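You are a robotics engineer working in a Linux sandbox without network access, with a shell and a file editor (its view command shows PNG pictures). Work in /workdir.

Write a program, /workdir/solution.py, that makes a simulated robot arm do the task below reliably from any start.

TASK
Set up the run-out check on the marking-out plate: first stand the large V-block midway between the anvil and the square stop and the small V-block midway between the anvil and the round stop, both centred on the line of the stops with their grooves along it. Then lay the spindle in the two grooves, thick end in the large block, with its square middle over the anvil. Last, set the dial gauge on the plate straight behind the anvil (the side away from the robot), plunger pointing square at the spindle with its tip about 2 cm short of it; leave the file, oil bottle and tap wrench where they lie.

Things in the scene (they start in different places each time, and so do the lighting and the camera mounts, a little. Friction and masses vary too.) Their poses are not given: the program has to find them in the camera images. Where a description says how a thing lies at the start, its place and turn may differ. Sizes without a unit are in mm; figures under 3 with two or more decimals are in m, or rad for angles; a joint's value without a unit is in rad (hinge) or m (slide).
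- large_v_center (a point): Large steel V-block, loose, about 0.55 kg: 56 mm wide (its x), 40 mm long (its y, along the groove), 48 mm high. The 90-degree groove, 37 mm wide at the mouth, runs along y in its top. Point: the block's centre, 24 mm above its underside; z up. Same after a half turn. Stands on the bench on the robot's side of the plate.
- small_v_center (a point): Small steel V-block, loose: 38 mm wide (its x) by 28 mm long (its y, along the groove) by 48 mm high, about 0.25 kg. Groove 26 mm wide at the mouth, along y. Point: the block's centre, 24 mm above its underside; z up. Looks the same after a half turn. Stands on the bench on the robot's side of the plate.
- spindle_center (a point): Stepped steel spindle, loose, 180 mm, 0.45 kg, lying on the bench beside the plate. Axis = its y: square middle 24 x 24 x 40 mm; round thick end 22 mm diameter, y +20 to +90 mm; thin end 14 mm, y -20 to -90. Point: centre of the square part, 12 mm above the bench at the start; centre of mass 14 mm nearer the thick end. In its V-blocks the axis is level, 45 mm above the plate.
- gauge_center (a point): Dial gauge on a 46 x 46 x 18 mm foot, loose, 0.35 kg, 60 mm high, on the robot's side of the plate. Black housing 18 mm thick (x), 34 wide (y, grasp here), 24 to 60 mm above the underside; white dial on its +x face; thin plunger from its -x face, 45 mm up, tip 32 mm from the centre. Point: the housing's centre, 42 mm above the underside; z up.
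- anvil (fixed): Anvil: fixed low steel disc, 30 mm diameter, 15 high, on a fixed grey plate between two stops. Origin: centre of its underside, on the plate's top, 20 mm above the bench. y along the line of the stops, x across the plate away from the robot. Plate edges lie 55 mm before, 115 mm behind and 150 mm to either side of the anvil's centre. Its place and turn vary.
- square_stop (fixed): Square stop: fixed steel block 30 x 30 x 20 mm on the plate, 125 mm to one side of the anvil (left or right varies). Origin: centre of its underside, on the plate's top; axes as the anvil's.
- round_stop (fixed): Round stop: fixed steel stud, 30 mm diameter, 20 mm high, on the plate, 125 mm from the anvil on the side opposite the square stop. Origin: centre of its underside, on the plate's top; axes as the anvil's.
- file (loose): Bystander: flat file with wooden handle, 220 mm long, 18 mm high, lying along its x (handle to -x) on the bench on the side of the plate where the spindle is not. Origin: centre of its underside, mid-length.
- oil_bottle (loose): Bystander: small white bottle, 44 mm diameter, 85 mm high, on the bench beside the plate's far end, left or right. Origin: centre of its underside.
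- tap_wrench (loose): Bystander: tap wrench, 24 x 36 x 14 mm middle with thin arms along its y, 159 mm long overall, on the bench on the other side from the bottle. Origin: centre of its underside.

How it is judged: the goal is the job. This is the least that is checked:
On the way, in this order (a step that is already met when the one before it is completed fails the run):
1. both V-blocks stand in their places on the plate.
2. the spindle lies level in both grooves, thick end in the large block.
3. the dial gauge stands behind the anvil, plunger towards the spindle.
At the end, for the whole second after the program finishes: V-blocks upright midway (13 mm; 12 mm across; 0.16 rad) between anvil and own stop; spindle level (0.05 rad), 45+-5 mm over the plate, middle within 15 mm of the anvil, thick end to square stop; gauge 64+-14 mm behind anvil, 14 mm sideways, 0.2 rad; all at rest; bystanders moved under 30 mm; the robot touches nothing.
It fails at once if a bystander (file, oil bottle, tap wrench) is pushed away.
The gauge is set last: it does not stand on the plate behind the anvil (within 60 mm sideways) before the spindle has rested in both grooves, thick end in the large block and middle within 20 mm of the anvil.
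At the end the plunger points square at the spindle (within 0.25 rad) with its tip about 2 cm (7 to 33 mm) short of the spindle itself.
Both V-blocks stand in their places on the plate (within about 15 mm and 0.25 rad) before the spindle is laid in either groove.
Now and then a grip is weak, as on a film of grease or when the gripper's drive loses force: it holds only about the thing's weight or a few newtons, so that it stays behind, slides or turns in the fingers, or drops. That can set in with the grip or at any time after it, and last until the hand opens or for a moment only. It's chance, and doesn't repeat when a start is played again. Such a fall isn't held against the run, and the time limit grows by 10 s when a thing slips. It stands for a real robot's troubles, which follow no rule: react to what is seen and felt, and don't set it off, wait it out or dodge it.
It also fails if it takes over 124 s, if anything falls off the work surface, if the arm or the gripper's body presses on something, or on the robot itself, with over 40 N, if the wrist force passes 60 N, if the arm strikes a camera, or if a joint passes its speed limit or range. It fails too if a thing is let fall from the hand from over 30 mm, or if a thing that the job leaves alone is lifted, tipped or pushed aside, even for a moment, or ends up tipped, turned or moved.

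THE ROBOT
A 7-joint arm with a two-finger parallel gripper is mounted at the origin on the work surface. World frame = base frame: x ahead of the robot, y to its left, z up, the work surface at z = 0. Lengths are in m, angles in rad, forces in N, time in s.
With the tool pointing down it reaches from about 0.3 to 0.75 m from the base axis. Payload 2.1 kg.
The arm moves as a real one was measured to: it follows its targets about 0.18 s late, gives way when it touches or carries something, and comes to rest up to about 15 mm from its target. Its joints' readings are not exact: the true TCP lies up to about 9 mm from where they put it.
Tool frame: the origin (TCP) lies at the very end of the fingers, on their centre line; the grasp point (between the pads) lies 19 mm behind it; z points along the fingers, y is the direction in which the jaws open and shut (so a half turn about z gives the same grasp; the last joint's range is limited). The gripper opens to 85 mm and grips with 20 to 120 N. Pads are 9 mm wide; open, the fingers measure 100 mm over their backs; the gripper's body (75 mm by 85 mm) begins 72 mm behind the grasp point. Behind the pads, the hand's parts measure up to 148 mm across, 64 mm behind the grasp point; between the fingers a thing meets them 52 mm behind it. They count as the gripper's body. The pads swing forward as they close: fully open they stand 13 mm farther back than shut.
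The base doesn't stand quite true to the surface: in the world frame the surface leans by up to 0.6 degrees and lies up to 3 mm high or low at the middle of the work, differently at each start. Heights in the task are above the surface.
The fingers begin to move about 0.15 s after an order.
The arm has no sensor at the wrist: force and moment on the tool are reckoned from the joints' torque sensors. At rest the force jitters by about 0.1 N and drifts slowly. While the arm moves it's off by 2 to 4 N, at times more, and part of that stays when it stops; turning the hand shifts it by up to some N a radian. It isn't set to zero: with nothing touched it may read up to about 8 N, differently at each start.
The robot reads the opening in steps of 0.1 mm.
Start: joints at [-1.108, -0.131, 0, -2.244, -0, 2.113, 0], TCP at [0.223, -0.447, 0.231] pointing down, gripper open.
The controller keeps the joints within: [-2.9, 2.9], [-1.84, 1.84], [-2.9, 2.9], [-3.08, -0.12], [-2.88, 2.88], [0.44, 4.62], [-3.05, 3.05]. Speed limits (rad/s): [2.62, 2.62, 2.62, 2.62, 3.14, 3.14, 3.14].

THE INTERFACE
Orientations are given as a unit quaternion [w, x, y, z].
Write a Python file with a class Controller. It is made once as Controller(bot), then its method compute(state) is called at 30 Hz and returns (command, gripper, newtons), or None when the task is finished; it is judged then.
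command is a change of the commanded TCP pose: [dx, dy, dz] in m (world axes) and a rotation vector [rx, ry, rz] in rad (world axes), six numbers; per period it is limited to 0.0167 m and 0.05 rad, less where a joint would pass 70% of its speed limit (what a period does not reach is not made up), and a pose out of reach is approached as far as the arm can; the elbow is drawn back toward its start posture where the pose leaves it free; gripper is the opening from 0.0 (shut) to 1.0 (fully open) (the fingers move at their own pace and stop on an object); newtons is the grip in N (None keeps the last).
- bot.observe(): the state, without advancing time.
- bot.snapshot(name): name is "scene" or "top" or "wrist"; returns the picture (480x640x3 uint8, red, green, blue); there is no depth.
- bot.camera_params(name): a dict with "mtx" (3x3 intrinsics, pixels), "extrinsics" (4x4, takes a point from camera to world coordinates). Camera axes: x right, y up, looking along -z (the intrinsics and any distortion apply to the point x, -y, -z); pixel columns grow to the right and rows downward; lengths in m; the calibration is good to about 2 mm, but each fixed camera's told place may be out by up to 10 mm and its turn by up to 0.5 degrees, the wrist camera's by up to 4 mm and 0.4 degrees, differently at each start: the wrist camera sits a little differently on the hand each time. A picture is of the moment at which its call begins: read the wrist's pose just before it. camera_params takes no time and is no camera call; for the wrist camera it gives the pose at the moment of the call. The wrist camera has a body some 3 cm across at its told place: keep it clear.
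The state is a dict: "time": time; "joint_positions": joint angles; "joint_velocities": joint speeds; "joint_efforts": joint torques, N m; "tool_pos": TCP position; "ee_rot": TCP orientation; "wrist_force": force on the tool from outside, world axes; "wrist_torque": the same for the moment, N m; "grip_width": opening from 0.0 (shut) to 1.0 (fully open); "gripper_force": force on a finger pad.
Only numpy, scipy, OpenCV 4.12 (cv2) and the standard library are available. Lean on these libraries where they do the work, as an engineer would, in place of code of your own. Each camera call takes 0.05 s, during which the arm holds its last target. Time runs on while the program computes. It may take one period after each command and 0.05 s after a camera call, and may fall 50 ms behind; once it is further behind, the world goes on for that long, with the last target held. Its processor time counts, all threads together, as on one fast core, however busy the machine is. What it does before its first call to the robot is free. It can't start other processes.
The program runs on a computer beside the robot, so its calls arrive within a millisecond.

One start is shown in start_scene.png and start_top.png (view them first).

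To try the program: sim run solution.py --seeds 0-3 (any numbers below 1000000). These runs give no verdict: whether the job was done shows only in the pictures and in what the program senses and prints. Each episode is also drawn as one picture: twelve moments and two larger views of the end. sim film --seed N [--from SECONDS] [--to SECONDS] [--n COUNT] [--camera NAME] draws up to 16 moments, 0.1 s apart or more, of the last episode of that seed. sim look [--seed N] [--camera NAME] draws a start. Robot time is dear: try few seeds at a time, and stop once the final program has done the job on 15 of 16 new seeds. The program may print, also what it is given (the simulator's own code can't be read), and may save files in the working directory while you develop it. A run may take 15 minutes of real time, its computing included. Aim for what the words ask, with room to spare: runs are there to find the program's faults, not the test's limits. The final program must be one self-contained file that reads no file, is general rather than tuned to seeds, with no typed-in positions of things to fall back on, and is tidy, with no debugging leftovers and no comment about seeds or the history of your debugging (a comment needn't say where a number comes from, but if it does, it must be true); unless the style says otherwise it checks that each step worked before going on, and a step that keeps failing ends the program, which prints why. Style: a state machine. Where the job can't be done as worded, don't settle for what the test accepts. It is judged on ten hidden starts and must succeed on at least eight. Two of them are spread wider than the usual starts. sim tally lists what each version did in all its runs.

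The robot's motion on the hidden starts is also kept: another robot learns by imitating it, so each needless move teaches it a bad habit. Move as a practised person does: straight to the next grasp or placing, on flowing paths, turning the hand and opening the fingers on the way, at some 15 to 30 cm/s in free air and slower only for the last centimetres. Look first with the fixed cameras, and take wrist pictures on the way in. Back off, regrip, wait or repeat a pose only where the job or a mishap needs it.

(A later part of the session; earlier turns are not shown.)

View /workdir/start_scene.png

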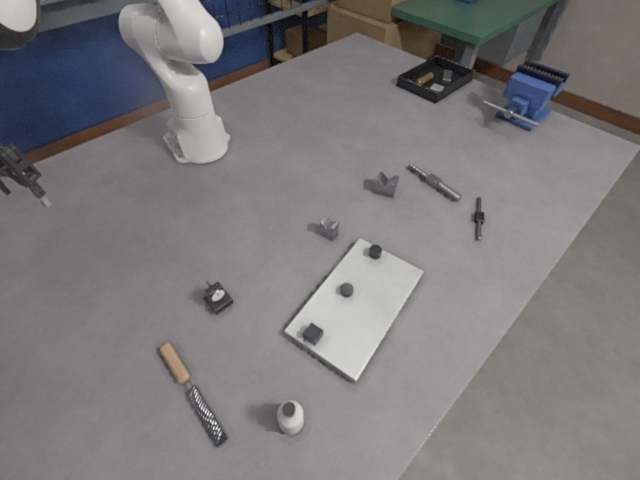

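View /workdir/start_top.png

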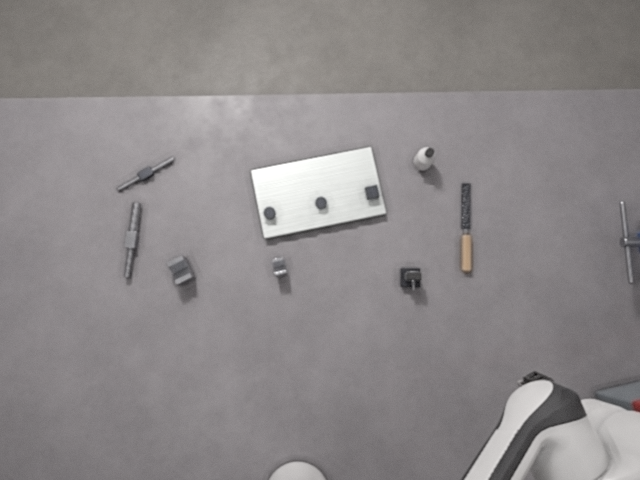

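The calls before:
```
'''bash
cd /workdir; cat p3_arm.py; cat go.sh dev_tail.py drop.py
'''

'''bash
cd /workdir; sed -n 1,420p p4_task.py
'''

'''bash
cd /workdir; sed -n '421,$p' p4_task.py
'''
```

```text


# ---------------------------------------------------------------- the arm

PERIOD = 1 / 30
FULL_OPENING = 85 * MM
POINTING_DOWN = pose(rotvec=(np.pi, 0, 0))
FREE_SPEED, CARRY_SPEED, LIFT_SPEED, NEAR_SPEED, TOUCH_SPEED = 0.28, 0.24, 0.18, 0.12, 0.03
TURN_SPEED, TILT_SPEED = 1.15, 0.65
LINKS = [(0, 0.333, 0), (0, 0, -1), (0, 0.316, 1), (0.0825, 0, 1), (-0.0825, 0.384, -1),
         (0, 0, 1), (0.088, 0, 1)]


def to_vector(tool):
    """A tool pose as place, tilt and yaw; the yaw is counted as the last joint counts it."""
    w, _, _, z = Rotation.from_matrix((tool @ POINTING_DOWN)[:3, :3]).as_quat(scalar_first=True)
    bearing = np.arctan2(tool[1, 3], tool[0, 3])
    yaw = bearing + wrap(2 * np.arctan2(z, w) - bearing)
    tilt = difference(pose(rotvec=-yaw * UP) @ tool, POINTING_DOWN)[3:5]
    return np.r_[tool[:3, 3], tilt, yaw]


def to_pose(vector):
    return pose(vector[:3], vector[5] * UP) @ pose(rotvec=(*vector[3:5], 0)) @ POINTING_DOWN


def at_height(tool, height):
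    return nudged(tool, UP * (height - tool[2, 3]))


def hand_outline(opening):
    """Corner points, in the tool frame, of the two fingers and of the links behind them."""
    half, tip = opening / MM / 2, -13 * (opening / FULL_OPENING) ** 3
    fingers, links = [], []
    for side in (1, -1):
        fingers.append(np.vstack([lattice((-5, 5), side * (half + np.array([0, 8])), tip),
                                  lattice((-7, 7), side * (half + np.array([0, 18])), tip - 40)]))
        links.append(np.vstack([lattice((-11, 19), side * (half + np.array([6, 36])), tip - 42),
                                lattice((-14, 19), side * np.array([12, 70]), -85)]))
    return fingers, links


def hand_points(opening):
    """Points all over the fingers, the gripper's body and the camera, in the tool frame."""
    fingers, links = hand_outline(opening)
    between = [hull[:4] + (hull[4:] - hull[:4]) * share
               for hull in fingers + links for share in np.linspace(0, 1, 5)]
    return np.vstack([*between, lattice((-38, 0, 38), range(-42, 43, 21), range(-170, -89, 20)),
                      lattice((-98, -81, -64), (-37, -20, -3), (-189, -172, -155))])


def jacobians(joints):
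    """How the flange and the TCP move with each joint."""
    frame, origins, axes = np.eye(4), [], []
    for (reach, rise, quarter_turns), angle in zip(LINKS, joints):
        frame = frame @ pose((reach, 0, 0), (quarter_turns * np.pi / 2, 0, 0))
        frame = frame @ pose((0, 0, rise), angle * UP)
        origins.append(frame[:3, 3])
        axes.append(frame[:3, 2])
    return [np.c_[np.cross(axes, origins[-1] + length * axes[-1] - origins), axes].T
            for length in (0.107, 0.298)]


class Timeline:
    """Recent values of a vector, to be read back at any time."""

    def __init__(self, time, value):
        self.rows = deque([(time - PERIOD, *value)], maxlen=24)

    def add(self, time, value):
        if time - self.rows[-1][0] > 4 * PERIOD:        # the last value stood during a pause
            self.rows.append((time - PERIOD, *self.rows[-1][1:]))
        self.rows.append((time, *value))

    def at(self, times):
        known, *columns = np.array(self.rows).T
        return np.array([np.interp(times, known, column) for column in columns])


class Arm:
    """Follows a lead point smoothly, making up for the arm's drag, friction and sag."""
    LAG = 0.225
    SMOOTHING = np.hanning(16)[1:-1] / np.hanning(16).sum()
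    TRIM_LIMIT = np.r_[[60 * MM] * 3, [0.5] * 3]
    # A spring-and-damper model of the arm, checked against its logged motion.
    JOINT_SPRING, FLANGE_SPRING = np.diag([40, 30, 50, 25, 35, 25, 10]), np.diag([400] * 3 + [15] * 3)
    JOINT_DAMPER, FLANGE_DAMPER = np.diag([4, 7, 6, 6, 4, 3, 1.3]), np.diag([37] * 3 + [2] * 3)
    FRICTION = np.array([0.5, 1.3, 0.5, 1.2, 0.9, 0.4, 0.5])
    DAMPER_LAG = 0.125

    def __init__(self, state):
        self.time = state["time"]
        self.lifts = deque(maxlen=30)
        self.places = deque(maxlen=4)
        self.sense(state)
        self.commanded = self.tool
        self.trim = np.zeros(6)
        self.trimming = True
        self.opening = FULL_OPENING
        self.load = self.borne = 0.0        # the weight in the hand, and the share made up for
        self.halt()

    def sense(self, state):
        if state["time"] > self.time or not self.places:
            elapsed = state["time"] - self.time
            self.dt = elapsed if PERIOD < elapsed < 4 * PERIOD else PERIOD
            self.lifts.append(state["wrist_force"][2])
            self.places.append((state["time"], *state["tool_pos"]))
        self.time, self.joints = state["time"], state["joint_positions"]
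        self.tool = pose(state["tool_pos"],
                         Rotation.from_quat(state["ee_rot"], scalar_first=True).as_rotvec())
        travel = np.subtract(self.places[-1], self.places[0])
        self.speed = norm(travel[1:]) / max(travel[0], PERIOD)
        self.width = state["grip_width"] * FULL_OPENING
        self.squeeze = state["gripper_force"]

    def push_from_below(self):
        """How much the upward force on the hand has grown within the last second."""
        return self.lifts[-1] - np.median(list(self.lifts)[:22])

    def halt(self):
        """Stay where the hand is now."""
        self.lead = to_vector(self.tool)
        self.leads, self.path = Timeline(self.time, self.lead), Timeline(self.time, self.lead)

    def brake(self):
        """Drop the part of the path that has not been commanded yet."""
        self.lead = self.path.at(self.time)
        self.leads = Timeline(self.time, self.lead)

    def head_for(self, goal, speed):
        """Move the lead point one period towards a pose; true once it is there."""
        gap = to_vector(goal) - self.lead
        needed = max(norm(gap[:3]) / speed, norm(gap[3:]) / TURN_SPEED,
                     norm(gap[3:5]) / TILT_SPEED, self.dt)
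        self.lead = self.lead + gap * self.dt / needed
        return needed <= self.dt

    def give(self, velocity):
        """How far the arm would fall short of its target beyond its usual lag."""
        flange, tip = jacobians(self.joints)
        rates = np.linalg.pinv(tip) @ velocity
        torque = ((self.JOINT_DAMPER + flange.T @ self.FLANGE_DAMPER @ flange) @ rates
                  + self.FRICTION * np.tanh(rates / 0.03) + tip[2] * self.borne)
        spring = self.JOINT_SPRING + flange.T @ self.FLANGE_SPRING @ flange
        return tip @ np.linalg.solve(spring, torque) - self.DAMPER_LAG * velocity

    def command(self):
        self.leads.add(self.time, self.lead)
        wanted = self.leads.at(self.time - PERIOD * np.arange(len(self.SMOOTHING))) @ self.SMOOTHING
        self.path.add(self.time, wanted)
        due, before, after = map(to_pose, self.path.at(self.time - np.array([self.LAG, 0.15, 0.05])).T)
        error = difference(due, self.tool) * self.trimming
        self.trim = np.clip(self.trim + 1.6 * self.dt * error, -self.TRIM_LIMIT, self.TRIM_LIMIT)
        self.borne += np.clip(self.load - self.borne, -0.8, 0.8)
        ahead = self.give(difference(after, before) / 0.1) + self.trim + 0.25 * error
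        step = difference(nudged(to_pose(wanted), ahead[:3], ahead[3:]), self.commanded)
        step /= max(1, norm(step[:3]) / 0.016, norm(step[3:]) / 0.048)
        self.commanded = nudged(self.commanded, step[:3], step[3:])
        return step
#!/bin/bash
cd /workdir; cat p1_vision.py p2_survey.py p3_arm.py p4_task.py dev_tail.py $2 > dev.py
sim run dev.py --seeds $1 > log.txt; grep -v "data/r_\|printed:" log.txt | cut -c1-1800
python3 pack.py


import pickle as _pk, time as _tm, os as _os
_Base=Controller
class _Bot:
    def __init__(s,b,c): s.b=b; s.c=c
    def observe(s): return s.b.observe()
    def camera_params(s,n): return s.b.camera_params(n)
    def snapshot(s,n):
        p=s.b.camera_params(n); st=s.b.observe(); im=s.b.snapshot(n); s.c.pics.append(None); _pk.dump((n,im,p,st),open(s.c.dir+'/p%d'%(len(s.c.pics)-1),'wb')); return im
class Controller(_Base):
    def __init__(s,bot):
        s.pics=[];s.log=[];s.notes=[];s.ev=[];s.prev=None
        s.dir='/workdir/data/r_%d_%d'%(_tm.time()*1000,_os.getpid());_os.mkdir(s.dir);s.f=open(s.dir+'/log','wb');print(s.dir)
        super().__init__(_Bot(bot,s)); s.bench.note=s.note
    def put(s,k,v): _pk.dump((k,v),s.f); s.f.flush()
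    def note(s,kind,view,shape,where,*sc):
        nm=[k for k,v in dict(L=LARGE_BLOCK,S=SMALL_BLOCK,P=SPINDLE,G=GAUGE,p1=PLATES[1],p2=PLATES[-1]).items() if v is shape][0]
        s.put('n',(s.arm.time,kind,len(s.pics)-1,nm,where,sc,s.arm.tool.copy(),s.bench.anvil.copy(),s.bench.thick_end_lead))
    def compute(s,st):
        t=_tm.process_time()
        try: r=super().compute(st)
        except Exception:
            import traceback; traceback.print_exc(); print(traceback.format_exc()); r=None
        nm=s.state.__name__
        if nm!=s.prev:
            s.prev=nm; print('%s@%.1f'%(nm+('*' if nm=='set_down' and s.plan.spin is None else '')+(':'+s.part.name[:2]+'%d'%s.plan.penalty if nm=='reach' else ''),st['time']),end=' ',flush=True)
        s.put('l',dict(st=st,state=nm,lead=s.arm.lead.copy(),trim=s.arm.trim.copy(),cpu=_tm.process_time()-t,push=s.arm.push_from_below(),part=s.part and s.part.name,cmd=r and r[0],opening=s.arm.opening))
        if r is None:
            print()
            for p in s.bench.parts:
                if p.where is not None and s.bench.anvil is not None:
                    o=inv(s.bench.anvil)@p.where; print(p.name,p.placed,p.tries,(o[:3,3]*1e3).round(1),round(yaw_of(o),3),end='; ')
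        return r

_Dev=Controller
class Controller(_Dev):
    WHICH=(0,1,2,3)
    def __init__(s,bot):
        super().__init__(bot)
        s.rng=np.random.default_rng(int(abs(bot.camera_params('top')['extrinsics'][0][3])*1e7))
        s.todo={s.bench.parts[i]:s.rng.uniform(.15,1.) for i in s.rng.choice(s.WHICH,2,replace=False)}; s.until=0
    def compute(s,st):
        r=super().compute(st)
        if r is None: return r
        if s.state.__name__ in('carry','set_down') and s.part in s.todo:
            tot=norm((s.put_pose()-s.taken_from)[:2,3]);d=norm((s.arm.tool-s.taken_from)[:2,3])
            if d>s.todo[s.part]*tot*.95:
                print('[DROP %s %.2f]'%(s.part.name,s.todo.pop(s.part)),end=' '); s.until=st['time']+.13; s.w=s.plan.width+.004
        if st['time']<s.until: return r[0],s.w/.085,r[2]
        return r
```

```text


# ---------------------------------------------------------------- parts and plans

GRIP_FORCE = 60.0
HALF_TURN = pose(rotvec=np.pi * UP)
X_AXIS, Y_AXIS = np.eye(3)[:2]


@dataclass
class Hold:
    """A way to grip a part, in the part's frame (mm)."""
    centre: tuple
    jaws: np.ndarray        # the direction in which the jaws close
    width: float
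    depth: float            # how far the fingertips reach past the centre

    def grasp(self, approach):
        tool = pose((self.centre + self.depth * approach) * MM)
        tool[:3, :3] = np.c_[np.cross(self.jaws, approach), self.jaws, approach]
        return tool


@dataclass(eq=False)
class Part:
    name: str
    shape: Shape
    rest: float             # height of its origin above what it stands on
    weight: float
    holds: list             # the preferred one first
    lying: list             # turns that lay it on its other sides
    good_fit: float         # the least score that counts as seeing it
    reversible: bool = False
    where: np.ndarray = None
    seen_closely: bool = False
    placed: bool = False
    tries: int = 0

    def corners(self, where=None):
        return apply(self.where if where is None else where, self.shape.corners)

    def top(self):
        return self.corners()[:, 2].max()

    def resting(self, where, floor):
        """The pose lowered or raised until the part touches a floor."""
        return nudged(where, UP * (floor - self.corners(where)[:, 2].min()))

    def lean(self):
        return np.arccos(min(self.where[2, 2], 1))


def block_part(name, shape, weight, width, length, land):
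    holds = [Hold((0, 0, 0), X_AXIS, width, 10), Hold((0, 0, 0), X_AXIS, width, 0),
             Hold((0, 0, -5), Y_AXIS, length, 9), Hold((land, 0, 0), UP, 48, 7),
             Hold((-land, 0, 0), UP, 48, 7)]
    lying = [np.pi / 2 * X_AXIS, np.pi / 2 * Y_AXIS, np.pi * X_AXIS]
    return Part(name, shape, 24 * MM, weight, holds, lying, 0.45, reversible=True)


def make_parts():
    """The four parts, in the order in which they are set up."""
    spindle_holds = [Hold((0, 13, 0), X_AXIS, 24, 6), Hold((0, -2, 0), X_AXIS, 24, 6)]
    gauge_holds = [Hold((0, 0, -4), Y_AXIS, 34, 10), Hold((0, 0, -33), X_AXIS, 46, 3),
                   Hold((0, 0, -12), UP, 60, 7)]
    gauge_lying = [1.65 * X_AXIS, -1.65 * X_AXIS, 1.57 * Y_AXIS, 1.83 * Y_AXIS, -1.37 * Y_AXIS]
    return [block_part("large V-block", LARGE_BLOCK, 5.4, 56, 40, 23),
            block_part("small V-block", SMALL_BLOCK, 2.5, 38, 28, 15),
            Part("spindle", SPINDLE, 12 * MM, 4.4, spindle_holds, [], 0.58),
            Part("dial gauge", GAUGE, 42 * MM, 3.4, gauge_holds, gauge_lying, 0.45)]


@dataclass
class Plan:
    """How one part is taken and where it is put."""
    grasp: np.ndarray       # the tool's pose in the part's frame
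    width: float
    opening: float
    spin: np.ndarray        # which way round it goes into its place, or else
    spot: np.ndarray        # the pose in which it is put on the bench for now
    penalty: float


def overlap(a, b, margin):
    """Whether two sets of points come within a margin of each other, seen from above."""
    def footprint(points):
        return cv2.convexHull((points[:, :2] / MM).astype(np.float32))
    grown = (a[:, None] + margin * np.array([X_AXIS, Y_AXIS, -X_AXIS, -Y_AXIS])).reshape(-1, 3)
    return cv2.intersectConvexConvex(footprint(grown), footprint(b))[0] > 0


def strain(tool):
    """Zero for a tool pose that the arm takes with ease, growing fast beyond that."""
    outward = tool[:2, 3] / norm(tool[:2, 3])
    twist = to_vector(tool)[5] - np.arctan2(outward[1], outward[0])
    wrist = norm(tool[:2, 3] - 0.3 * tool[:2, 2])
    straightened = outward @ tool[:2, 2]        # pointing outward brings the wrist near lock
    return (100 * max(abs(twist) - 2.7, 0) + 500 * max(wrist - 0.77, 0.27 - wrist, 0)
            + 100 * max(straightened - 0.3, 0))


def levelled(where):
    """The pose turned so that its most nearly vertical axis is exactly vertical."""
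    axis = where[:3, abs(where[2, :3]).argmax()]
    turn, _ = Rotation.align_vectors([UP], [axis * np.sign(axis[2])])
    return nudged(where, rotvec=turn.as_rotvec())


def slant(where):
    return np.arccos(min(abs(where[2, :3]).max(), 1))


def ways_to_move(part, may_place, yard):
    """Yields grasps, ends and penalties: to the part's place, or to a free point of the bench."""
    def at_yard(where):
        where = part.resting(levelled(where), yard[2])
        return nudged(where, np.r_[yard[:2] - where[:2, 3], 0])

    eighths = np.arange(8) * np.pi / 4
    up = part.where[2, :3]
    holds = [hold for hold in part.holds if abs(up @ hold.jaws) < 0.6]
    for rank, hold in enumerate(holds):
        if part.lean() < 0.7:
            for spin in (np.eye(4), HALF_TURN)[:may_place * (1 + part.reversible)]:
                yield hold, -UP, spin, None, 4 * rank
            for spot in turned(at_yard(part.where), eighths):
                yield hold, -UP, None, spot, 4 * rank + 15
            continue
        if hold.jaws @ UP == 0:
            # Stand it up: the hand leans one way to take it and the other way to put it down.
            angle = np.arctan2(hold.jaws @ np.cross(UP, up), up[2])
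            turn = angle if abs(angle) < 2.2 else np.copysign(np.pi / 2, angle)
            approach = pose(rotvec=(angle - turn / 2) * hold.jaws)[:3, :3] @ -UP
            for spot in turned(at_yard(part.where @ pose(rotvec=turn * hold.jaws)), eighths):
                yield hold, approach, None, spot, 4 * rank
        # Or move it as it lies, turned so that the hand can then lean sideways for it.
        spot = at_yard(part.where)
        hinge = spot[:3, :3] @ holds[0].jaws
        angle = np.arctan2(yard[1], yard[0]) - np.arctan2(hinge[1], hinge[0])
        approach = hold.jaws * (up @ hold.jaws) - up
        for option in turned(spot, (angle, angle + np.pi)):
            yield hold, approach / norm(approach), None, option, rank + 14


def plans_for(part, may_place, yard):
    return [Plan(hold.grasp(approach) @ flip, hold.width * MM, min((hold.width + room) * MM, FULL_OPENING),
                 spin, spot, penalty + (30 - room) / 7)
            for hold, approach, spin, spot, penalty in ways_to_move(part, may_place, yard)
            for flip in (np.eye(4), HALF_TURN) for room in (30, 16)]


class GiveUp(Exception):
    """A step has kept failing."""


# ---------------------------------------------------------------- what is where

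class Bench:
    """The poses of the plate and the loose things, kept up to date from pictures."""

    def __init__(self):
        self.parts = make_parts()
        self.large, self.small, self.spindle, self.gauge = self.parts
        self.anvil = self.square_side = self.bottle = None
        self.top = self.bare = None     # the first top view, and its pixels' distance from clutter
        self.aligned = False            # the fixed cameras' error has been measured
        self.plate_seen_closely = False
        self.thick_end_lead = 0.0

    # ------------------------------------------------------------ where things belong

    def place_of(self, part):
        """The pose in which the job wants a part."""
        if part is self.gauge:
            across = apply(inv(self.anvil), self.spindle.where[:3, 3])[0] * self.spindle.placed
            return self.anvil @ pose((across + 64 * MM, 0, part.rest))
        if part is self.spindle:
            thick, thin = (apply(inv(self.anvil), block.where[:3, 3])
                           for block in (self.large, self.small))
            return self.anvil @ pose(((thick[0] + thin[0]) / 2, 0, 45 * MM),
                                     UP * np.arctan2(thin[0] - thick[0], thick[1] - thin[1]))
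        side = self.square_side if part is self.large else -self.square_side
        return self.anvil @ pose((0, side * 62.5 * MM, part.rest))

    def in_place(self, part):
        offset = inv(self.place_of(part)) @ part.where
        turn = wrap(yaw_of(offset), np.pi if part.reversible else 2 * np.pi)
        if part is self.spindle:
            tolerance, seated = (8, 9, 7), self.large.placed and self.small.placed
        else:
            tolerance, seated = (8, 9, 10), True
        return (seated and part.lean() < 0.09 and abs(turn) < 0.1
                and (abs(offset[:3, 3]) / MM < tolerance).all())

    # ------------------------------------------------------------ where there is room

    def floor(self):
        return self.anvil[2, 3] - PLATE_TOP

    def off_plate(self, point):
        """How far a point lies outside the plate's edge, seen from above."""
        x, y, _ = apply(inv(self.anvil), point) / MM
        return max(-55 - x, x - 115, abs(y) - 150) * MM

    def floors_near(self, point, margin):
        """The heights of the surfaces, plate and bench, that lie within a margin of a point."""
        outside = self.off_plate(point)
        return [height for height, near in ((self.anvil[2, 3], outside < margin),
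                                            (self.floor(), outside >= -margin)) if near]

    def room(self, points, moving):
        """The radius of bare bench around each of some points."""
        column, row = np.clip(self.top.project(points), 0, (639, 479)).astype(int).T
        others = np.vstack([apply(part.where, part.shape.points[::8])
                            for part in self.parts if part is not moving])
        return np.min([self.bare[row, column] * self.top.pixel_size(points),
                       cdist(points[:, :2], others[:, :2]).min(1),
                       [self.off_plate(point) for point in points]], 0)

    def yard(self, part):
        """A roomy point of the bench, in easy reach and not far from a part."""
        points = np.array([(radius * np.cos(bearing), radius * np.sin(bearing), self.floor())
                           for radius in np.arange(0.38, 0.53, 0.035)
                           for bearing in np.arange(-0.7, 0.71, 0.1)])
        away = norm(points[:, :2] - part.where[:2, 3], axis=1)
        return points[(np.minimum(self.room(points, part), 0.14) - 0.1 * away).argmax()]

    def obstacles(self, moving):
        """The shape and pose of everything but the part that is being moved."""
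        return [(PLATES[self.square_side], self.anvil), (BOTTLE, self.bottle),
                *((part.shape, part.where) for part in self.parts if part is not moving)]

    def gap(self, points, moving):
        return min(shape.gap(apply(inv(where), points)) for shape, where in self.obstacles(moving))

    def clear_height(self, moving, start, goal, load):
        """The tool height at which a load (points in the tool frame) clears all on the way."""
        a, b = to_vector(start), to_vector(goal)
        tools = [to_pose(a + (b - a) * share) for share in np.linspace(0, 1, 5)]
        steps = [apply(tool, load) for tool in tools]
        swept = [np.vstack(pair) for pair in zip(steps, steps[1:])]
        things = [apply(where, shape.corners) for shape, where in self.obstacles(moving)]
        top = max([self.anvil[2, 3]] + [thing[:, 2].max() for thing in things
                                        if any(overlap(thing, piece, 22 * MM) for piece in swept)])
        hang = max(tool[2, 3] - points[:, 2].min() for tool, points in zip(tools, steps))
        return top + hang + 20 * MM

    def crowding(self, part, where, plan):
        """Zero if the open hand has room around a part in some pose, growing as it has less."""
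        hand = apply(where @ plan.grasp, hand_points(plan.opening))
        above_floor = hand[:, 2].min() - part.corners(where)[:, 2].min()
        return 3 * max(4 * MM - min(self.gap(hand, part), above_floor + 2 * MM), 0) / MM

    # ------------------------------------------------------------ from the fixed cameras

    def read_survey(self, top, scene):
        """Take all poses from the fixed cameras; returns the name of anything not found."""
        self.anvil, self.square_side = find_plate(top, scene)
        if self.anvil is None:
            return "plate"
        quiet = (cv2.GaussianBlur(top.busy, (0, 0), 1.5) < 0.3).astype(np.uint8)
        self.top, self.bare = top, cv2.distanceTransform(quiet, cv2.DIST_L2, 5)
        top.cover(apply(self.anvil, PLATES[self.square_side].corners), 2)

        spots = busy_spots(top, 30 * MM, 20)[:, :2]
        score, self.spindle.where = best(candidates(top, scene, SPINDLE, [
            rod_guesses(top, np.r_[spot, self.spindle.rest]) for spot in spots]))
        if score < self.spindle.good_fit:
            return self.spindle.name
        for view in (top, scene):
            _, near = view.search(SPINDLE, [self.spindle.where], 8 * MM, MM)[0]
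            if self.weigh_thick_end(view, near)[:3, 1] @ self.spindle.where[:3, 1] < 0:
                self.spindle.where = self.spindle.where @ HALF_TURN
        top.cover(self.spindle.corners(), 1)

        spots = busy_spots(top, 30 * MM, 20)[:, :2]
        standing = [self.large, self.small, self.gauge]
        choices = []
        for part in standing:
            angles = np.arange(0, np.pi if part.reversible else 2 * np.pi, 0.225)
            guesses = [turned(pose((*spot, part.rest)), angles) for spot in spots]
            choices.append(candidates(top, scene, part.shape, guesses))
        for part, (score, where) in zip(standing, best_apart(choices)):
            if score < 0.3:
                return part.name
            part.where = where
            top.cover(part.corners(), 1)
        _, self.bottle = best(candidates(top, scene, BOTTLE, [[pose((*spot, 0))] for spot in spots]))
        return None

    def shift_all(self, shift):
        """Carry the fixed cameras' error, measured on one part, over to everything."""
        self.anvil, self.bottle = nudged(self.anvil, shift), nudged(self.bottle, shift)
        self.top.camera = nudged(self.top.camera, shift)
        for part in self.parts:
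            part.where = nudged(part.where, shift)
        self.aligned = True

    def weigh_thick_end(self, view, where):
        """A spindle pose, turned the way round that all pictures so far speak for."""
        if where[:3, 1] @ self.spindle.where[:3, 1] < 0:
            where = where @ HALF_TURN
        self.thick_end_lead += (thick_end_vote(view, where) + view.score(SPINDLE, where)
                                - view.score(SPINDLE, where @ HALF_TURN))
        if self.thick_end_lead < 0:
            self.thick_end_lead, where = -self.thick_end_lead, where @ HALF_TURN
        return where

    # ------------------------------------------------------------ from the wrist camera

    def sight_part(self, view, part, may_tilt=False):
        """Update the pose of a part that is about where it was last seen; true if it is seen."""
        if part.seen_closely:
            fits = view.search(part.shape, turned(part.where, (-0.03, 0, 0.03)), 10 * MM, 2 * MM)
        else:
            quarters = {self.spindle: (0, 2), self.gauge: (0, 1, 2, 3)}.get(part, (0, 1))
            slack = np.arange(-2, 3) * (0.04 if part is self.spindle else 0.12)
            angles = [quarter * np.pi / 2 + angle for quarter in quarters for angle in slack]
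            fits = view.search(part.shape, turned(part.where, angles), 27 * MM, 3 * MM, stride=2)
        tilt = 0.03 if may_tilt or slant(part.where) > 0.01 else 0
        leeway = (8 * MM, 8 * MM, 3 * MM, tilt, tilt * (part is not self.spindle), 0.1)
        axes = pose(rotvec=yaw_of(part.where) * UP)[:3, :3].T
        score, where = best(view.refine(part.shape, guess, leeway, axes) for _, guess in fits[:3])
        self.note("part", view, part.shape, where, score)
        if score < part.good_fit:
            return False
        if part is self.spindle:
            where = self.weigh_thick_end(view, where)
        if not self.aligned:
            self.shift_all((where - part.where)[:3, 3])
        part.where, part.seen_closely = levelled(where) if slant(where) < 0.08 else where, True
        return True

    def sight_plate(self, view):
        """Update the plate's pose, and with it that of the parts placed on it."""
        shape, axes = PLATES[self.square_side], self.anvil[:3, :3].T
        posts = [apply(self.anvil, lattice((-18, 18), (y - 18, y + 18), 18)) for y in (-125, 0, 125)]
        post_seen = any(view.in_sight(post).all() for post in posts)
        sides = [apply(self.anvil, lattice(x, range(-150, 151, 10), 0)) for x in (-55, 115)]
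        sides_seen = all(view.in_sight(side).sum() > 6 for side in sides)
        if not (post_seen or sides_seen and self.plate_seen_closely):
            return
        # The long sides alone do not tell where the plate is along the line of the stops.
        reach, lifts = (8 * MM, (0,)) if self.plate_seen_closely else (20 * MM, (-5 * MM, 0, 5 * MM))
        guesses = [guess for lift in lifts
                   for guess in turned(nudged(self.anvil, lift * UP), (-0.015, 0, 0.015))]
        fits = view.search(shape, guesses, reach, 2 * MM, axes[:2] * [[1], [post_seen]], stride=3)
        leeway = (5 * MM, 5 * MM * post_seen, 3 * MM, 0, 0, 0.02)
        score, where = best(view.refine(shape, guess, leeway, axes) for _, guess in fits[:2])
        self.note("plate", view, shape, where, score)
        if score > (0.38 if post_seen else 0.15):
            for part in self.parts:
                if part.placed:
                    part.where = where @ inv(self.anvil) @ part.where
            self.anvil, self.plate_seen_closely = where, True

    def stray_spots(self, view):
        """Busy places in a view of strong edges, other than the plate's own."""
        for y in (-125, 0, 125):
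            view.cover(apply(self.anvil, lattice((-15, 15), (y - 15, y + 15), (0, 20))), 4)
        for xs, ys in ((-55, (-150, 150)), (115, (-150, 150)), ((-55, 115), -150), ((-55, 115), 150)):
            view.cover(apply(self.anvil, lattice(xs, ys, (-20, 0))), 6)
        return busy_spots(view, self.anvil[2, 3] + 10 * MM, 7)

    def resting_guesses(self, view, part, spot):
        """Poses in which a fallen part may have come to rest at a spot."""
        if part is self.spindle:
            floors = self.floors_near(spot, 90 * MM)
            if self.off_plate(spot) < 0:
                floors += [self.anvil[2, 3] + 15 * MM, self.anvil[2, 3] + 33 * MM]
            poses = [guess @ flip for guess in rod_guesses(view, spot) for flip in (np.eye(4), HALF_TURN)]
        else:
            floors = self.floors_near(spot, 30 * MM)
            poses = [guess for turn in [np.zeros(3), *part.lying]
                     for guess in turned(pose(spot, turn), np.arange(0, 2 * np.pi, 0.225))]
        return [part.resting(guess, floor) for guess in poses for floor in floors]

    def find_fallen(self, view, spots, part, sure):
        """Look for a part in any pose at some spots; true if it is found for sure."""
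        def possible(fit):
            points = apply(fit[1], part.shape.points[part.shape.weights > 0][::3])
            lift = points[:, 2].min() - self.floor()
            supported = lift < 6 * MM or self.off_plate(fit[1][:3, 3]) < 0
            return supported and lift > -6 * MM and self.gap(points, part) > -6 * MM

        coarse = [fit for spot in spots for fit in view.search(
            part.shape, self.resting_guesses(view, part, spot), 33 * MM, 3 * MM, stride=2)[:12]]
        fits = [view.refine(part.shape, where, (8 * MM, 8 * MM, 1.5 * MM, 0, 0, 0.1))
                for _, where in leading(coarse, 36)]
        if not fits:
            return False
        score, where = best([(0, part.where), *filter(possible, fits)])
        self.note("hunt", view, part.shape, where, score)
        leeway = (6 * MM, 6 * MM, 6 * MM, 0.08, 0.08 * (part is not self.spindle), 0.08)
        for leaning in filter(possible, try_leaning(view, part.shape, fits, leeway)):
            propped = self.gap(apply(leaning[1], part.shape.points), part) < 4 * MM
            if propped and slant(leaning[1]) > 0.12 and leaning[0] - 0.12 > score:
                score, where = leaning[0] - 0.12, leaning[1]
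        self.note("hunt", view, part.shape, where, score)
        if score < sure * part.good_fit:
            return False
        if part is self.spindle:
            self.thick_end_lead = min(self.thick_end_lead, 0.1)
            where = self.weigh_thick_end(view, where)
        part.where, part.seen_closely = where, True
        return True

    def note(self, *args):
        pass


# ---------------------------------------------------------------- the state machine

class Controller:
    """Each state is a generator that yields once a period and returns the next state.

        survey -> choose -> reach -> grip -> carry -> set_down -> release -> choose ... finish

    A grip that gives way leads through rescue to an early set_down and a new grip;
    a part that is missed or lost leads through recover back to choose.
```

```text
    """
    MAX_TRIES = 8

    def __init__(self, bot):
        self.bot = bot
        self.bench = Bench()
        self.arm = None
        self.part = None            # the part being moved
        self.may_place = True       # false if it is only being moved out of the way
        self.plan = None
        self.taken_from = None      # the part's pose when the fingers closed
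        self.taken_with = None      # and the grasp they had then
        self.wrist_error = np.zeros(3)
        self.last_picture = -np.inf
        self.state = self.survey()

    def compute(self, state):
        if self.arm is None:
            self.arm = Arm(state)
        self.arm.sense(state)
        while True:
            try:
                next(self.state)
                return self.arm.command(), self.arm.opening / FULL_OPENING, GRIP_FORCE
            except StopIteration as ended:
                if ended.value is None:
                    return None
                self.state = ended.value()
            except GiveUp as reason:
                print(f"Giving up: {reason}.")
                return None

    # ------------------------------------------------------------ planning

    def destination(self, plan):
        return plan.spot if plan.spin is None else self.bench.place_of(self.part) @ plan.spin

    def take_pose(self):
        return self.part.where @ self.plan.grasp

    def put_pose(self):
        return self.destination(self.plan) @ self.plan.grasp

    def make_plan(self):
        """Choose the plan that has room for the hand and turns it least."""
        part, chosen, cheapest = self.part, None, 80
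        plans = plans_for(part, self.may_place, self.bench.yard(part))
        for plan in sorted(plans, key=lambda plan: plan.penalty):
            if plan.penalty >= cheapest:
                break
            ends = part.where, self.destination(plan)
            take, put = (end @ plan.grasp for end in ends)
            yaws = [self.arm.lead[5], to_vector(take)[5], to_vector(put)[5]]
            cost = plan.penalty + abs(np.diff(yaws)).sum() + strain(take) + strain(put)
            if cost < cheapest:
                cost += sum(self.bench.crowding(part, end, plan) for end in ends)
            if cost < cheapest:
                chosen, cheapest = plan, cost
        if chosen is None:
            raise GiveUp(f"the {part.name} lies where the hand cannot take it")
        self.plan = chosen

    # ------------------------------------------------------------ looking and feeling

    def fixed_view(self, name):
        return View(self.bot.snapshot(name), self.bot.camera_params(name))

    def wrist_picture(self):
        """A wrist picture and its corrected camera; brings the arm's readings up to date."""
        self.arm.sense(self.bot.observe())
        params = self.bot.camera_params("wrist")
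        extrinsics = nudged(np.array(params["extrinsics"]), -self.arm.tool[:3, :3] @ self.wrist_error)
        self.last_picture = self.arm.time
        return self.bot.snapshot("wrist"), {"mtx": params["mtx"], "extrinsics": extrinsics}

    def without_hand(self, view):
        fingers, links = hand_outline(self.arm.width)
        for hull in fingers + links:
            view.cover(apply(self.arm.tool, hull), 2)
        return view

    def picture_due(self, interval):
        return self.arm.time - self.last_picture > interval

    def in_wrist_frame(self, point):
        """Whether the wrist camera has a point well inside its picture, clear of the fingers."""
        params = self.bot.camera_params("wrist")
        local = apply(inv(params["extrinsics"]), point) * (1, -1, -1)
        column, row = (params["mtx"] @ local)[:2] / local[2]
        return 100 < column < 540 and 80 < row < (370 if 190 < column < 350 else 290)

    def watch_load(self):
        """Every so often, see how the part sits in the fingers and where the plate is."""
        if not self.picture_due(0.55):
            return
        part, picture = self.part, self.wrist_picture()
        tool, shape = self.arm.tool, SPINDLE_OUTLINE if part.shape is SPINDLE else part.shape
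        view = View(*picture, **CLOSE_UP)
        steady, slipped = fit_in_hand(view, shape, tool, inv(self.plan.grasp))
        score, where = slipped if slipped[0] > steady[0] + 0.14 else steady
        self.bench.note("load", view, part.shape, where, score, steady[0], slipped[0])
        if score > 0.4:
            self.plan.grasp = inv(where) @ tool
        part.where = tool @ inv(self.plan.grasp)
        if self.plan.spot is None and self.bench.off_plate(tool[:3, 3]) < 50 * MM:
            view = self.without_hand(View(*picture, **STRONG_EDGES))
            for other in self.bench.parts:
                if other is part or other.placed:
                    view.cover(other.corners(), 3)
            self.bench.sight_plate(view)

    def load_lost(self):
        if self.arm.width > self.plan.width - 7 * MM:
            return False
        self.part.where = self.arm.tool @ inv(self.plan.grasp)
        if norm((self.part.where - self.taken_from)[:2, 3]) < 25 * MM:
            self.part.where = self.taken_from
        return True

    def grip_giving_way(self):
        slip = difference(self.plan.grasp, self.taken_with)
        return self.arm.squeeze < 0.55 * GRIP_FORCE or norm(slip[:3]) > 10 * MM or norm(slip[3:]) > 0.2

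    # ------------------------------------------------------------ moving

    def ease_towards(self, goal, top_speed, end_speed):
        """Head for a pose, slowing down as it comes near; true once the lead point is there."""
        gap = norm(goal[:3, 3] - self.arm.lead[:3])
        return self.arm.head_for(goal, np.clip(4 * gap, end_speed, top_speed))

    def rise_to(self, height):
        """Head straight up; true once the lead point is high enough."""
        return self.arm.lead[2] > height - MM or self.arm.head_for(
            at_height(to_pose(self.arm.lead), height), LIFT_SPEED)

    def distance_to(self, where):
        """How far the tool is from a pose's place, seen from above."""
        return norm((where - self.arm.tool)[:2, 3])

    def lined_up(self, goal, sideways, turn):
        return self.distance_to(goal) < sideways and norm(difference(goal, self.arm.tool)[3:]) < turn

    def for_at_most(self, seconds):
        """Yields the time gone by, once a period, until the seconds are up."""
        start = self.arm.time
        while self.arm.time - start < seconds:
            yield self.arm.time - start

    def open_fingers(self, opening):
        """Order an opening and wait until the fingers have come off what they held."""
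        arm = self.arm
        clear = min(arm.width + 5 * MM, opening - MM)
        arm.opening, arm.load, arm.trimming = opening, 0.0, False
        for _ in self.for_at_most(1):
            if arm.width > clear:
                break
            yield
        arm.trimming = True

    # ------------------------------------------------------------ the states

    def survey(self):
        """Find the plate and the loose things in the fixed cameras."""
        self.wrist_error = camera_error(View(*self.wrist_picture(), **CLOSE_UP), self.arm.tool)
        for _ in range(3):
            missing = self.bench.read_survey(self.fixed_view("top"), self.fixed_view("scene"))
            yield
            if missing is None:
                return self.choose
        raise GiveUp(f"the fixed cameras do not show the {missing}")

    def choose(self):
        """Take up the first part that is not in its place, or one that has fallen in its way."""
        yield from ()
        bench = self.bench
        waiting = [part for part in bench.parts if not part.placed]
        if not waiting:
            return self.finish
        wanted = waiting[0]
        needed = wanted.corners(), wanted.corners(bench.place_of(wanted))
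        in_the_way = [part for part in waiting[1:] if part.tries
                      and any(overlap(part.corners(), room, 5 * MM) for room in needed)]
        self.part, self.may_place = (in_the_way[-1], False) if in_the_way else (wanted, True)
        self.part.tries += 1
        if self.part.tries > self.MAX_TRIES:
            raise GiveUp(f"the {self.part.name} is not in its place after {self.MAX_TRIES} tries")
        self.make_plan()
        return self.reach

    def reach(self):
        """Bring the open hand over the part and down around it, looking on the way."""
        arm, part = self.arm, self.part
        fingers = np.vstack(hand_outline(self.plan.width)[0])
        height = max(self.bench.clear_height(part, arm.tool, self.take_pose(), fingers) + 5 * MM,
                     part.top() + 45 * MM, 90 * MM)
        descending = sighted = (part.seen_closely and arm.tool[2, 3] < height
                                and self.lined_up(self.take_pose(), 20 * MM, 0.2))
        while not descending and not self.rise_to(height):
            yield
        misses, idle_force = 0, arm.lifts[-1]
        for _ in self.for_at_most(8):
            if descending or arm.tool[2, 3] > height - 20 * MM:
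                arm.opening = self.plan.opening
            entry = part.top() + 4 * MM
            if (self.picture_due(0.35) and arm.tool[2, 3] > entry and self.distance_to(part.where) < 0.1
                    and self.in_wrist_frame(part.where[:3, 3])):
                before = part.where
                if self.bench.sight_part(self.without_hand(View(*self.wrist_picture(), **CLOSE_UP)), part):
                    if not sighted or norm(difference(part.where, before)[3:]) > 0.3:
                        self.make_plan()
                    sighted, misses = True, 0
                else:
                    misses += 1
            goal = self.take_pose()
            above = arm.tool[2, 3] - goal[2, 3]
            if not descending:
                descending = self.ease_towards(at_height(goal, height), FREE_SPEED, NEAR_SPEED)
            elif sighted and arm.width > self.plan.width + 8 * MM and (
                    arm.lead[2] < entry - MM or self.lined_up(goal, 13 * MM, 0.15)):
                self.ease_towards(goal, NEAR_SPEED, 0.05)
                if above < 7 * MM and self.lined_up(goal, 3.5 * MM, 0.05):
                    return self.grip
            else:
                self.ease_towards(at_height(goal, entry if sighted else height), NEAR_SPEED, 0.05)
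            if arm.tool[2, 3] < entry + 10 * MM and (arm.push_from_below() > 9 or arm.lifts[-1] > idle_force + 16):
                arm.halt()
                return self.grip if above < 7 * MM else self.recover
            if misses > 3:
                break
            yield
        return self.recover

    def grip(self):
        """Close the fingers and check that they have the part between them."""
        arm, widths = self.arm, deque([np.inf], maxlen=3)
        arm.opening = 0.0
        for _ in self.for_at_most(1.2):
            if arm.squeeze > 1 and widths[-1 if arm.squeeze > 0.8 * GRIP_FORCE else 0] - arm.width < 0.3 * MM:
                break
            arm.trimming = arm.squeeze < 1
            widths.append(arm.width)
            yield
        arm.trimming = True
        if not -6 * MM < arm.width - self.plan.width < 3 * MM:
            return self.recover
        # Closing centres and squares the part; along the pads it stays where it was.
        offset = difference(inv(self.part.where) @ arm.tool, self.plan.grasp)[:3]
        jaws = self.plan.grasp[:3, 1]
        self.plan.grasp = nudged(self.plan.grasp, offset - jaws * (offset @ jaws))
        self.taken_from, self.taken_with = arm.tool @ inv(self.plan.grasp), self.plan.grasp
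        self.last_picture, arm.load = arm.time, self.part.weight
        return self.carry

    def carry(self, wary=True):
        """Lift the part just clear of everything on the way and take it over its place."""
        arm, part = self.arm, self.part
        load = apply(inv(self.plan.grasp), part.shape.corners)
        height = self.bench.clear_height(part, arm.tool, self.put_pose(), load)
        height = max(height, self.put_pose()[2, 3] + 30 * MM, (self.taken_from @ self.plan.grasp)[2, 3] + 30 * MM)
        risen = False
        while not self.load_lost():
            self.watch_load()
            if wary and self.grip_giving_way():
                return self.rescue
            if not risen:
                risen = self.rise_to(height)
            elif self.ease_towards(at_height(self.put_pose(), height), CARRY_SPEED, 0.1):
                return self.set_down
            yield
        return self.recover

    def rescue(self):
        """The grip is giving way: make for the nearest place where the part can be put down."""
        yield from ()
        arm, part, plan = self.arm, self.part, self.plan
        if norm(difference(arm.tool, self.taken_from @ self.taken_with)[:3]) < 5 * MM:
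            arm.halt()
            plan.spin, plan.spot = None, self.taken_from
            return self.release
        ahead = to_pose(arm.path.at(arm.time)) @ inv(plan.grasp)
        points = lattice(range(-60, 61, 15), range(-60, 61, 15), 0) + (*ahead[:2, 3], self.bench.floor())
        radius = norm(part.shape.corners[:, :2], axis=1).max()
        level = part.resting(levelled(ahead), self.bench.floor())
        spots = [self.taken_from] + [nudged(level, np.r_[point[:2] - level[:2, 3], 0])
                                     for point in points[self.bench.room(points, part) > radius + 20 * MM]]
        spot = min(spots, key=lambda where: norm((where - ahead)[:2, 3]))
        detour = norm((spot - ahead)[:2, 3])
        if detour + 40 * MM < norm((self.destination(plan) - ahead)[:2, 3]):
            plan.spin, plan.spot = None, spot
            arm.brake()
            if detour < 20 * MM:
                return self.set_down
        return lambda: self.carry(wary=False)

    def set_down(self):
        """Lower the part until it is felt to rest."""
        arm, lined_up = self.arm, False
        for elapsed in self.for_at_most(7):
            if self.load_lost():
                return self.recover
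            goal = self.put_pose()
            above = arm.tool[2, 3] - goal[2, 3]
            if above < -10 * MM or arm.push_from_below() > (3.5 if above < 7 * MM else 8):
                break
            if above > 12 * MM:
                self.watch_load()
            lined_up = lined_up or elapsed > 2.5 or self.lined_up(goal, 12 * MM, 0.12)
            if lined_up:
                gap = arm.lead[2] - goal[2, 3]
                arm.head_for(nudged(goal, -14 * MM * UP), np.clip(4 * gap, TOUCH_SPEED, NEAR_SPEED))
            else:
                self.ease_towards(nudged(goal, 28 * MM * UP), NEAR_SPEED, 0.05)
            yield
        arm.halt()
        return self.release

    def release(self):
        """Open the fingers, start to rise, and check how the part stands."""
        arm, part, plan = self.arm, self.part, self.plan
        part.where = arm.tool @ inv(plan.grasp)
        yield from self.open_fingers(max(plan.opening - 6 * MM, plan.width + 14 * MM))
        if plan.spot is None:
            while not self.rise_to(part.top() + 25 * MM):
                yield
        else:
            for _ in self.for_at_most(0.15):
                yield
            part.where = nudged(plan.spot, np.r_[(part.where - plan.spot)[:2, 3], 0])
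        if not self.bench.sight_part(View(*self.wrist_picture(), **CLOSE_UP), part, may_tilt=True):
            return self.recover
        part.placed = self.may_place and self.bench.in_place(part)
        return self.choose

    def recover(self):
        """Open the hand, back off, and find the part and anything it may have knocked."""
        arm, bench, part = self.arm, self.bench, self.part
        arm.brake()
        arm.load = 0.0
        if arm.squeeze > 1 and arm.width > 8 * MM:
            yield from self.open_fingers(min(arm.width + 16 * MM, FULL_OPENING))
        near_start = part.where is self.taken_from
        for height, sure in ((0.09, None), (0.16, 1.3), (0.27, 1.1))[not near_start:]:
            while not self.rise_to(height):
                yield
            arm.opening = FULL_OPENING
            over = to_pose(np.r_[part.where[:2, 3], height, 0, 0, arm.lead[5]])
            for _ in self.for_at_most(4):
                if (self.ease_towards(over, FREE_SPEED, NEAR_SPEED) and arm.speed < 0.04
                        and arm.tool[2, 3] > height - 12 * MM and self.lined_up(over, 0.02, 0.1)
                        and arm.width > 0.9 * FULL_OPENING):
                    break
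                yield
            picture = self.wrist_picture()
            view = self.without_hand(View(*picture, **SEARCHING))
            found = bench.sight_part(view, part) if sure is None else self.find_all(picture, view, sure)
            yield
            if found:
                return self.choose
        raise GiveUp(f"the {part.name} is nowhere to be seen")

    def find_all(self, picture, view, sure):
        """Find the lost part, and any placed one that it has knocked out of its place."""
        bench, lost = self.bench, [self.part]
        strong = self.without_hand(View(*picture, **STRONG_EDGES))
        for other in bench.parts:
            if other is not self.part and view.in_sight(other.corners()).mean() > 0.7:
                if bench.sight_part(view, other):
                    strong.cover(other.corners(), 3)
                elif other.placed:
                    lost.append(other)
        spots = bench.stray_spots(strong)
        found = [bench.find_fallen(view, spots, part, sure) for part in lost]
        for part in bench.parts:
            part.placed = (part.placed or part is self.part and found[0]) and bench.in_place(part)
        return found[0]

    def finish(self):
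        """Take the hand clear of the finished set-up."""
        arm, height = self.arm, self.bench.gauge.top() + 40 * MM
        for _ in self.for_at_most(3):
            if self.rise_to(height) and arm.tool[2, 3] > height - 8 * MM and arm.speed < 0.03:
                break
            yield
        print("The run-out check is set up.")
```

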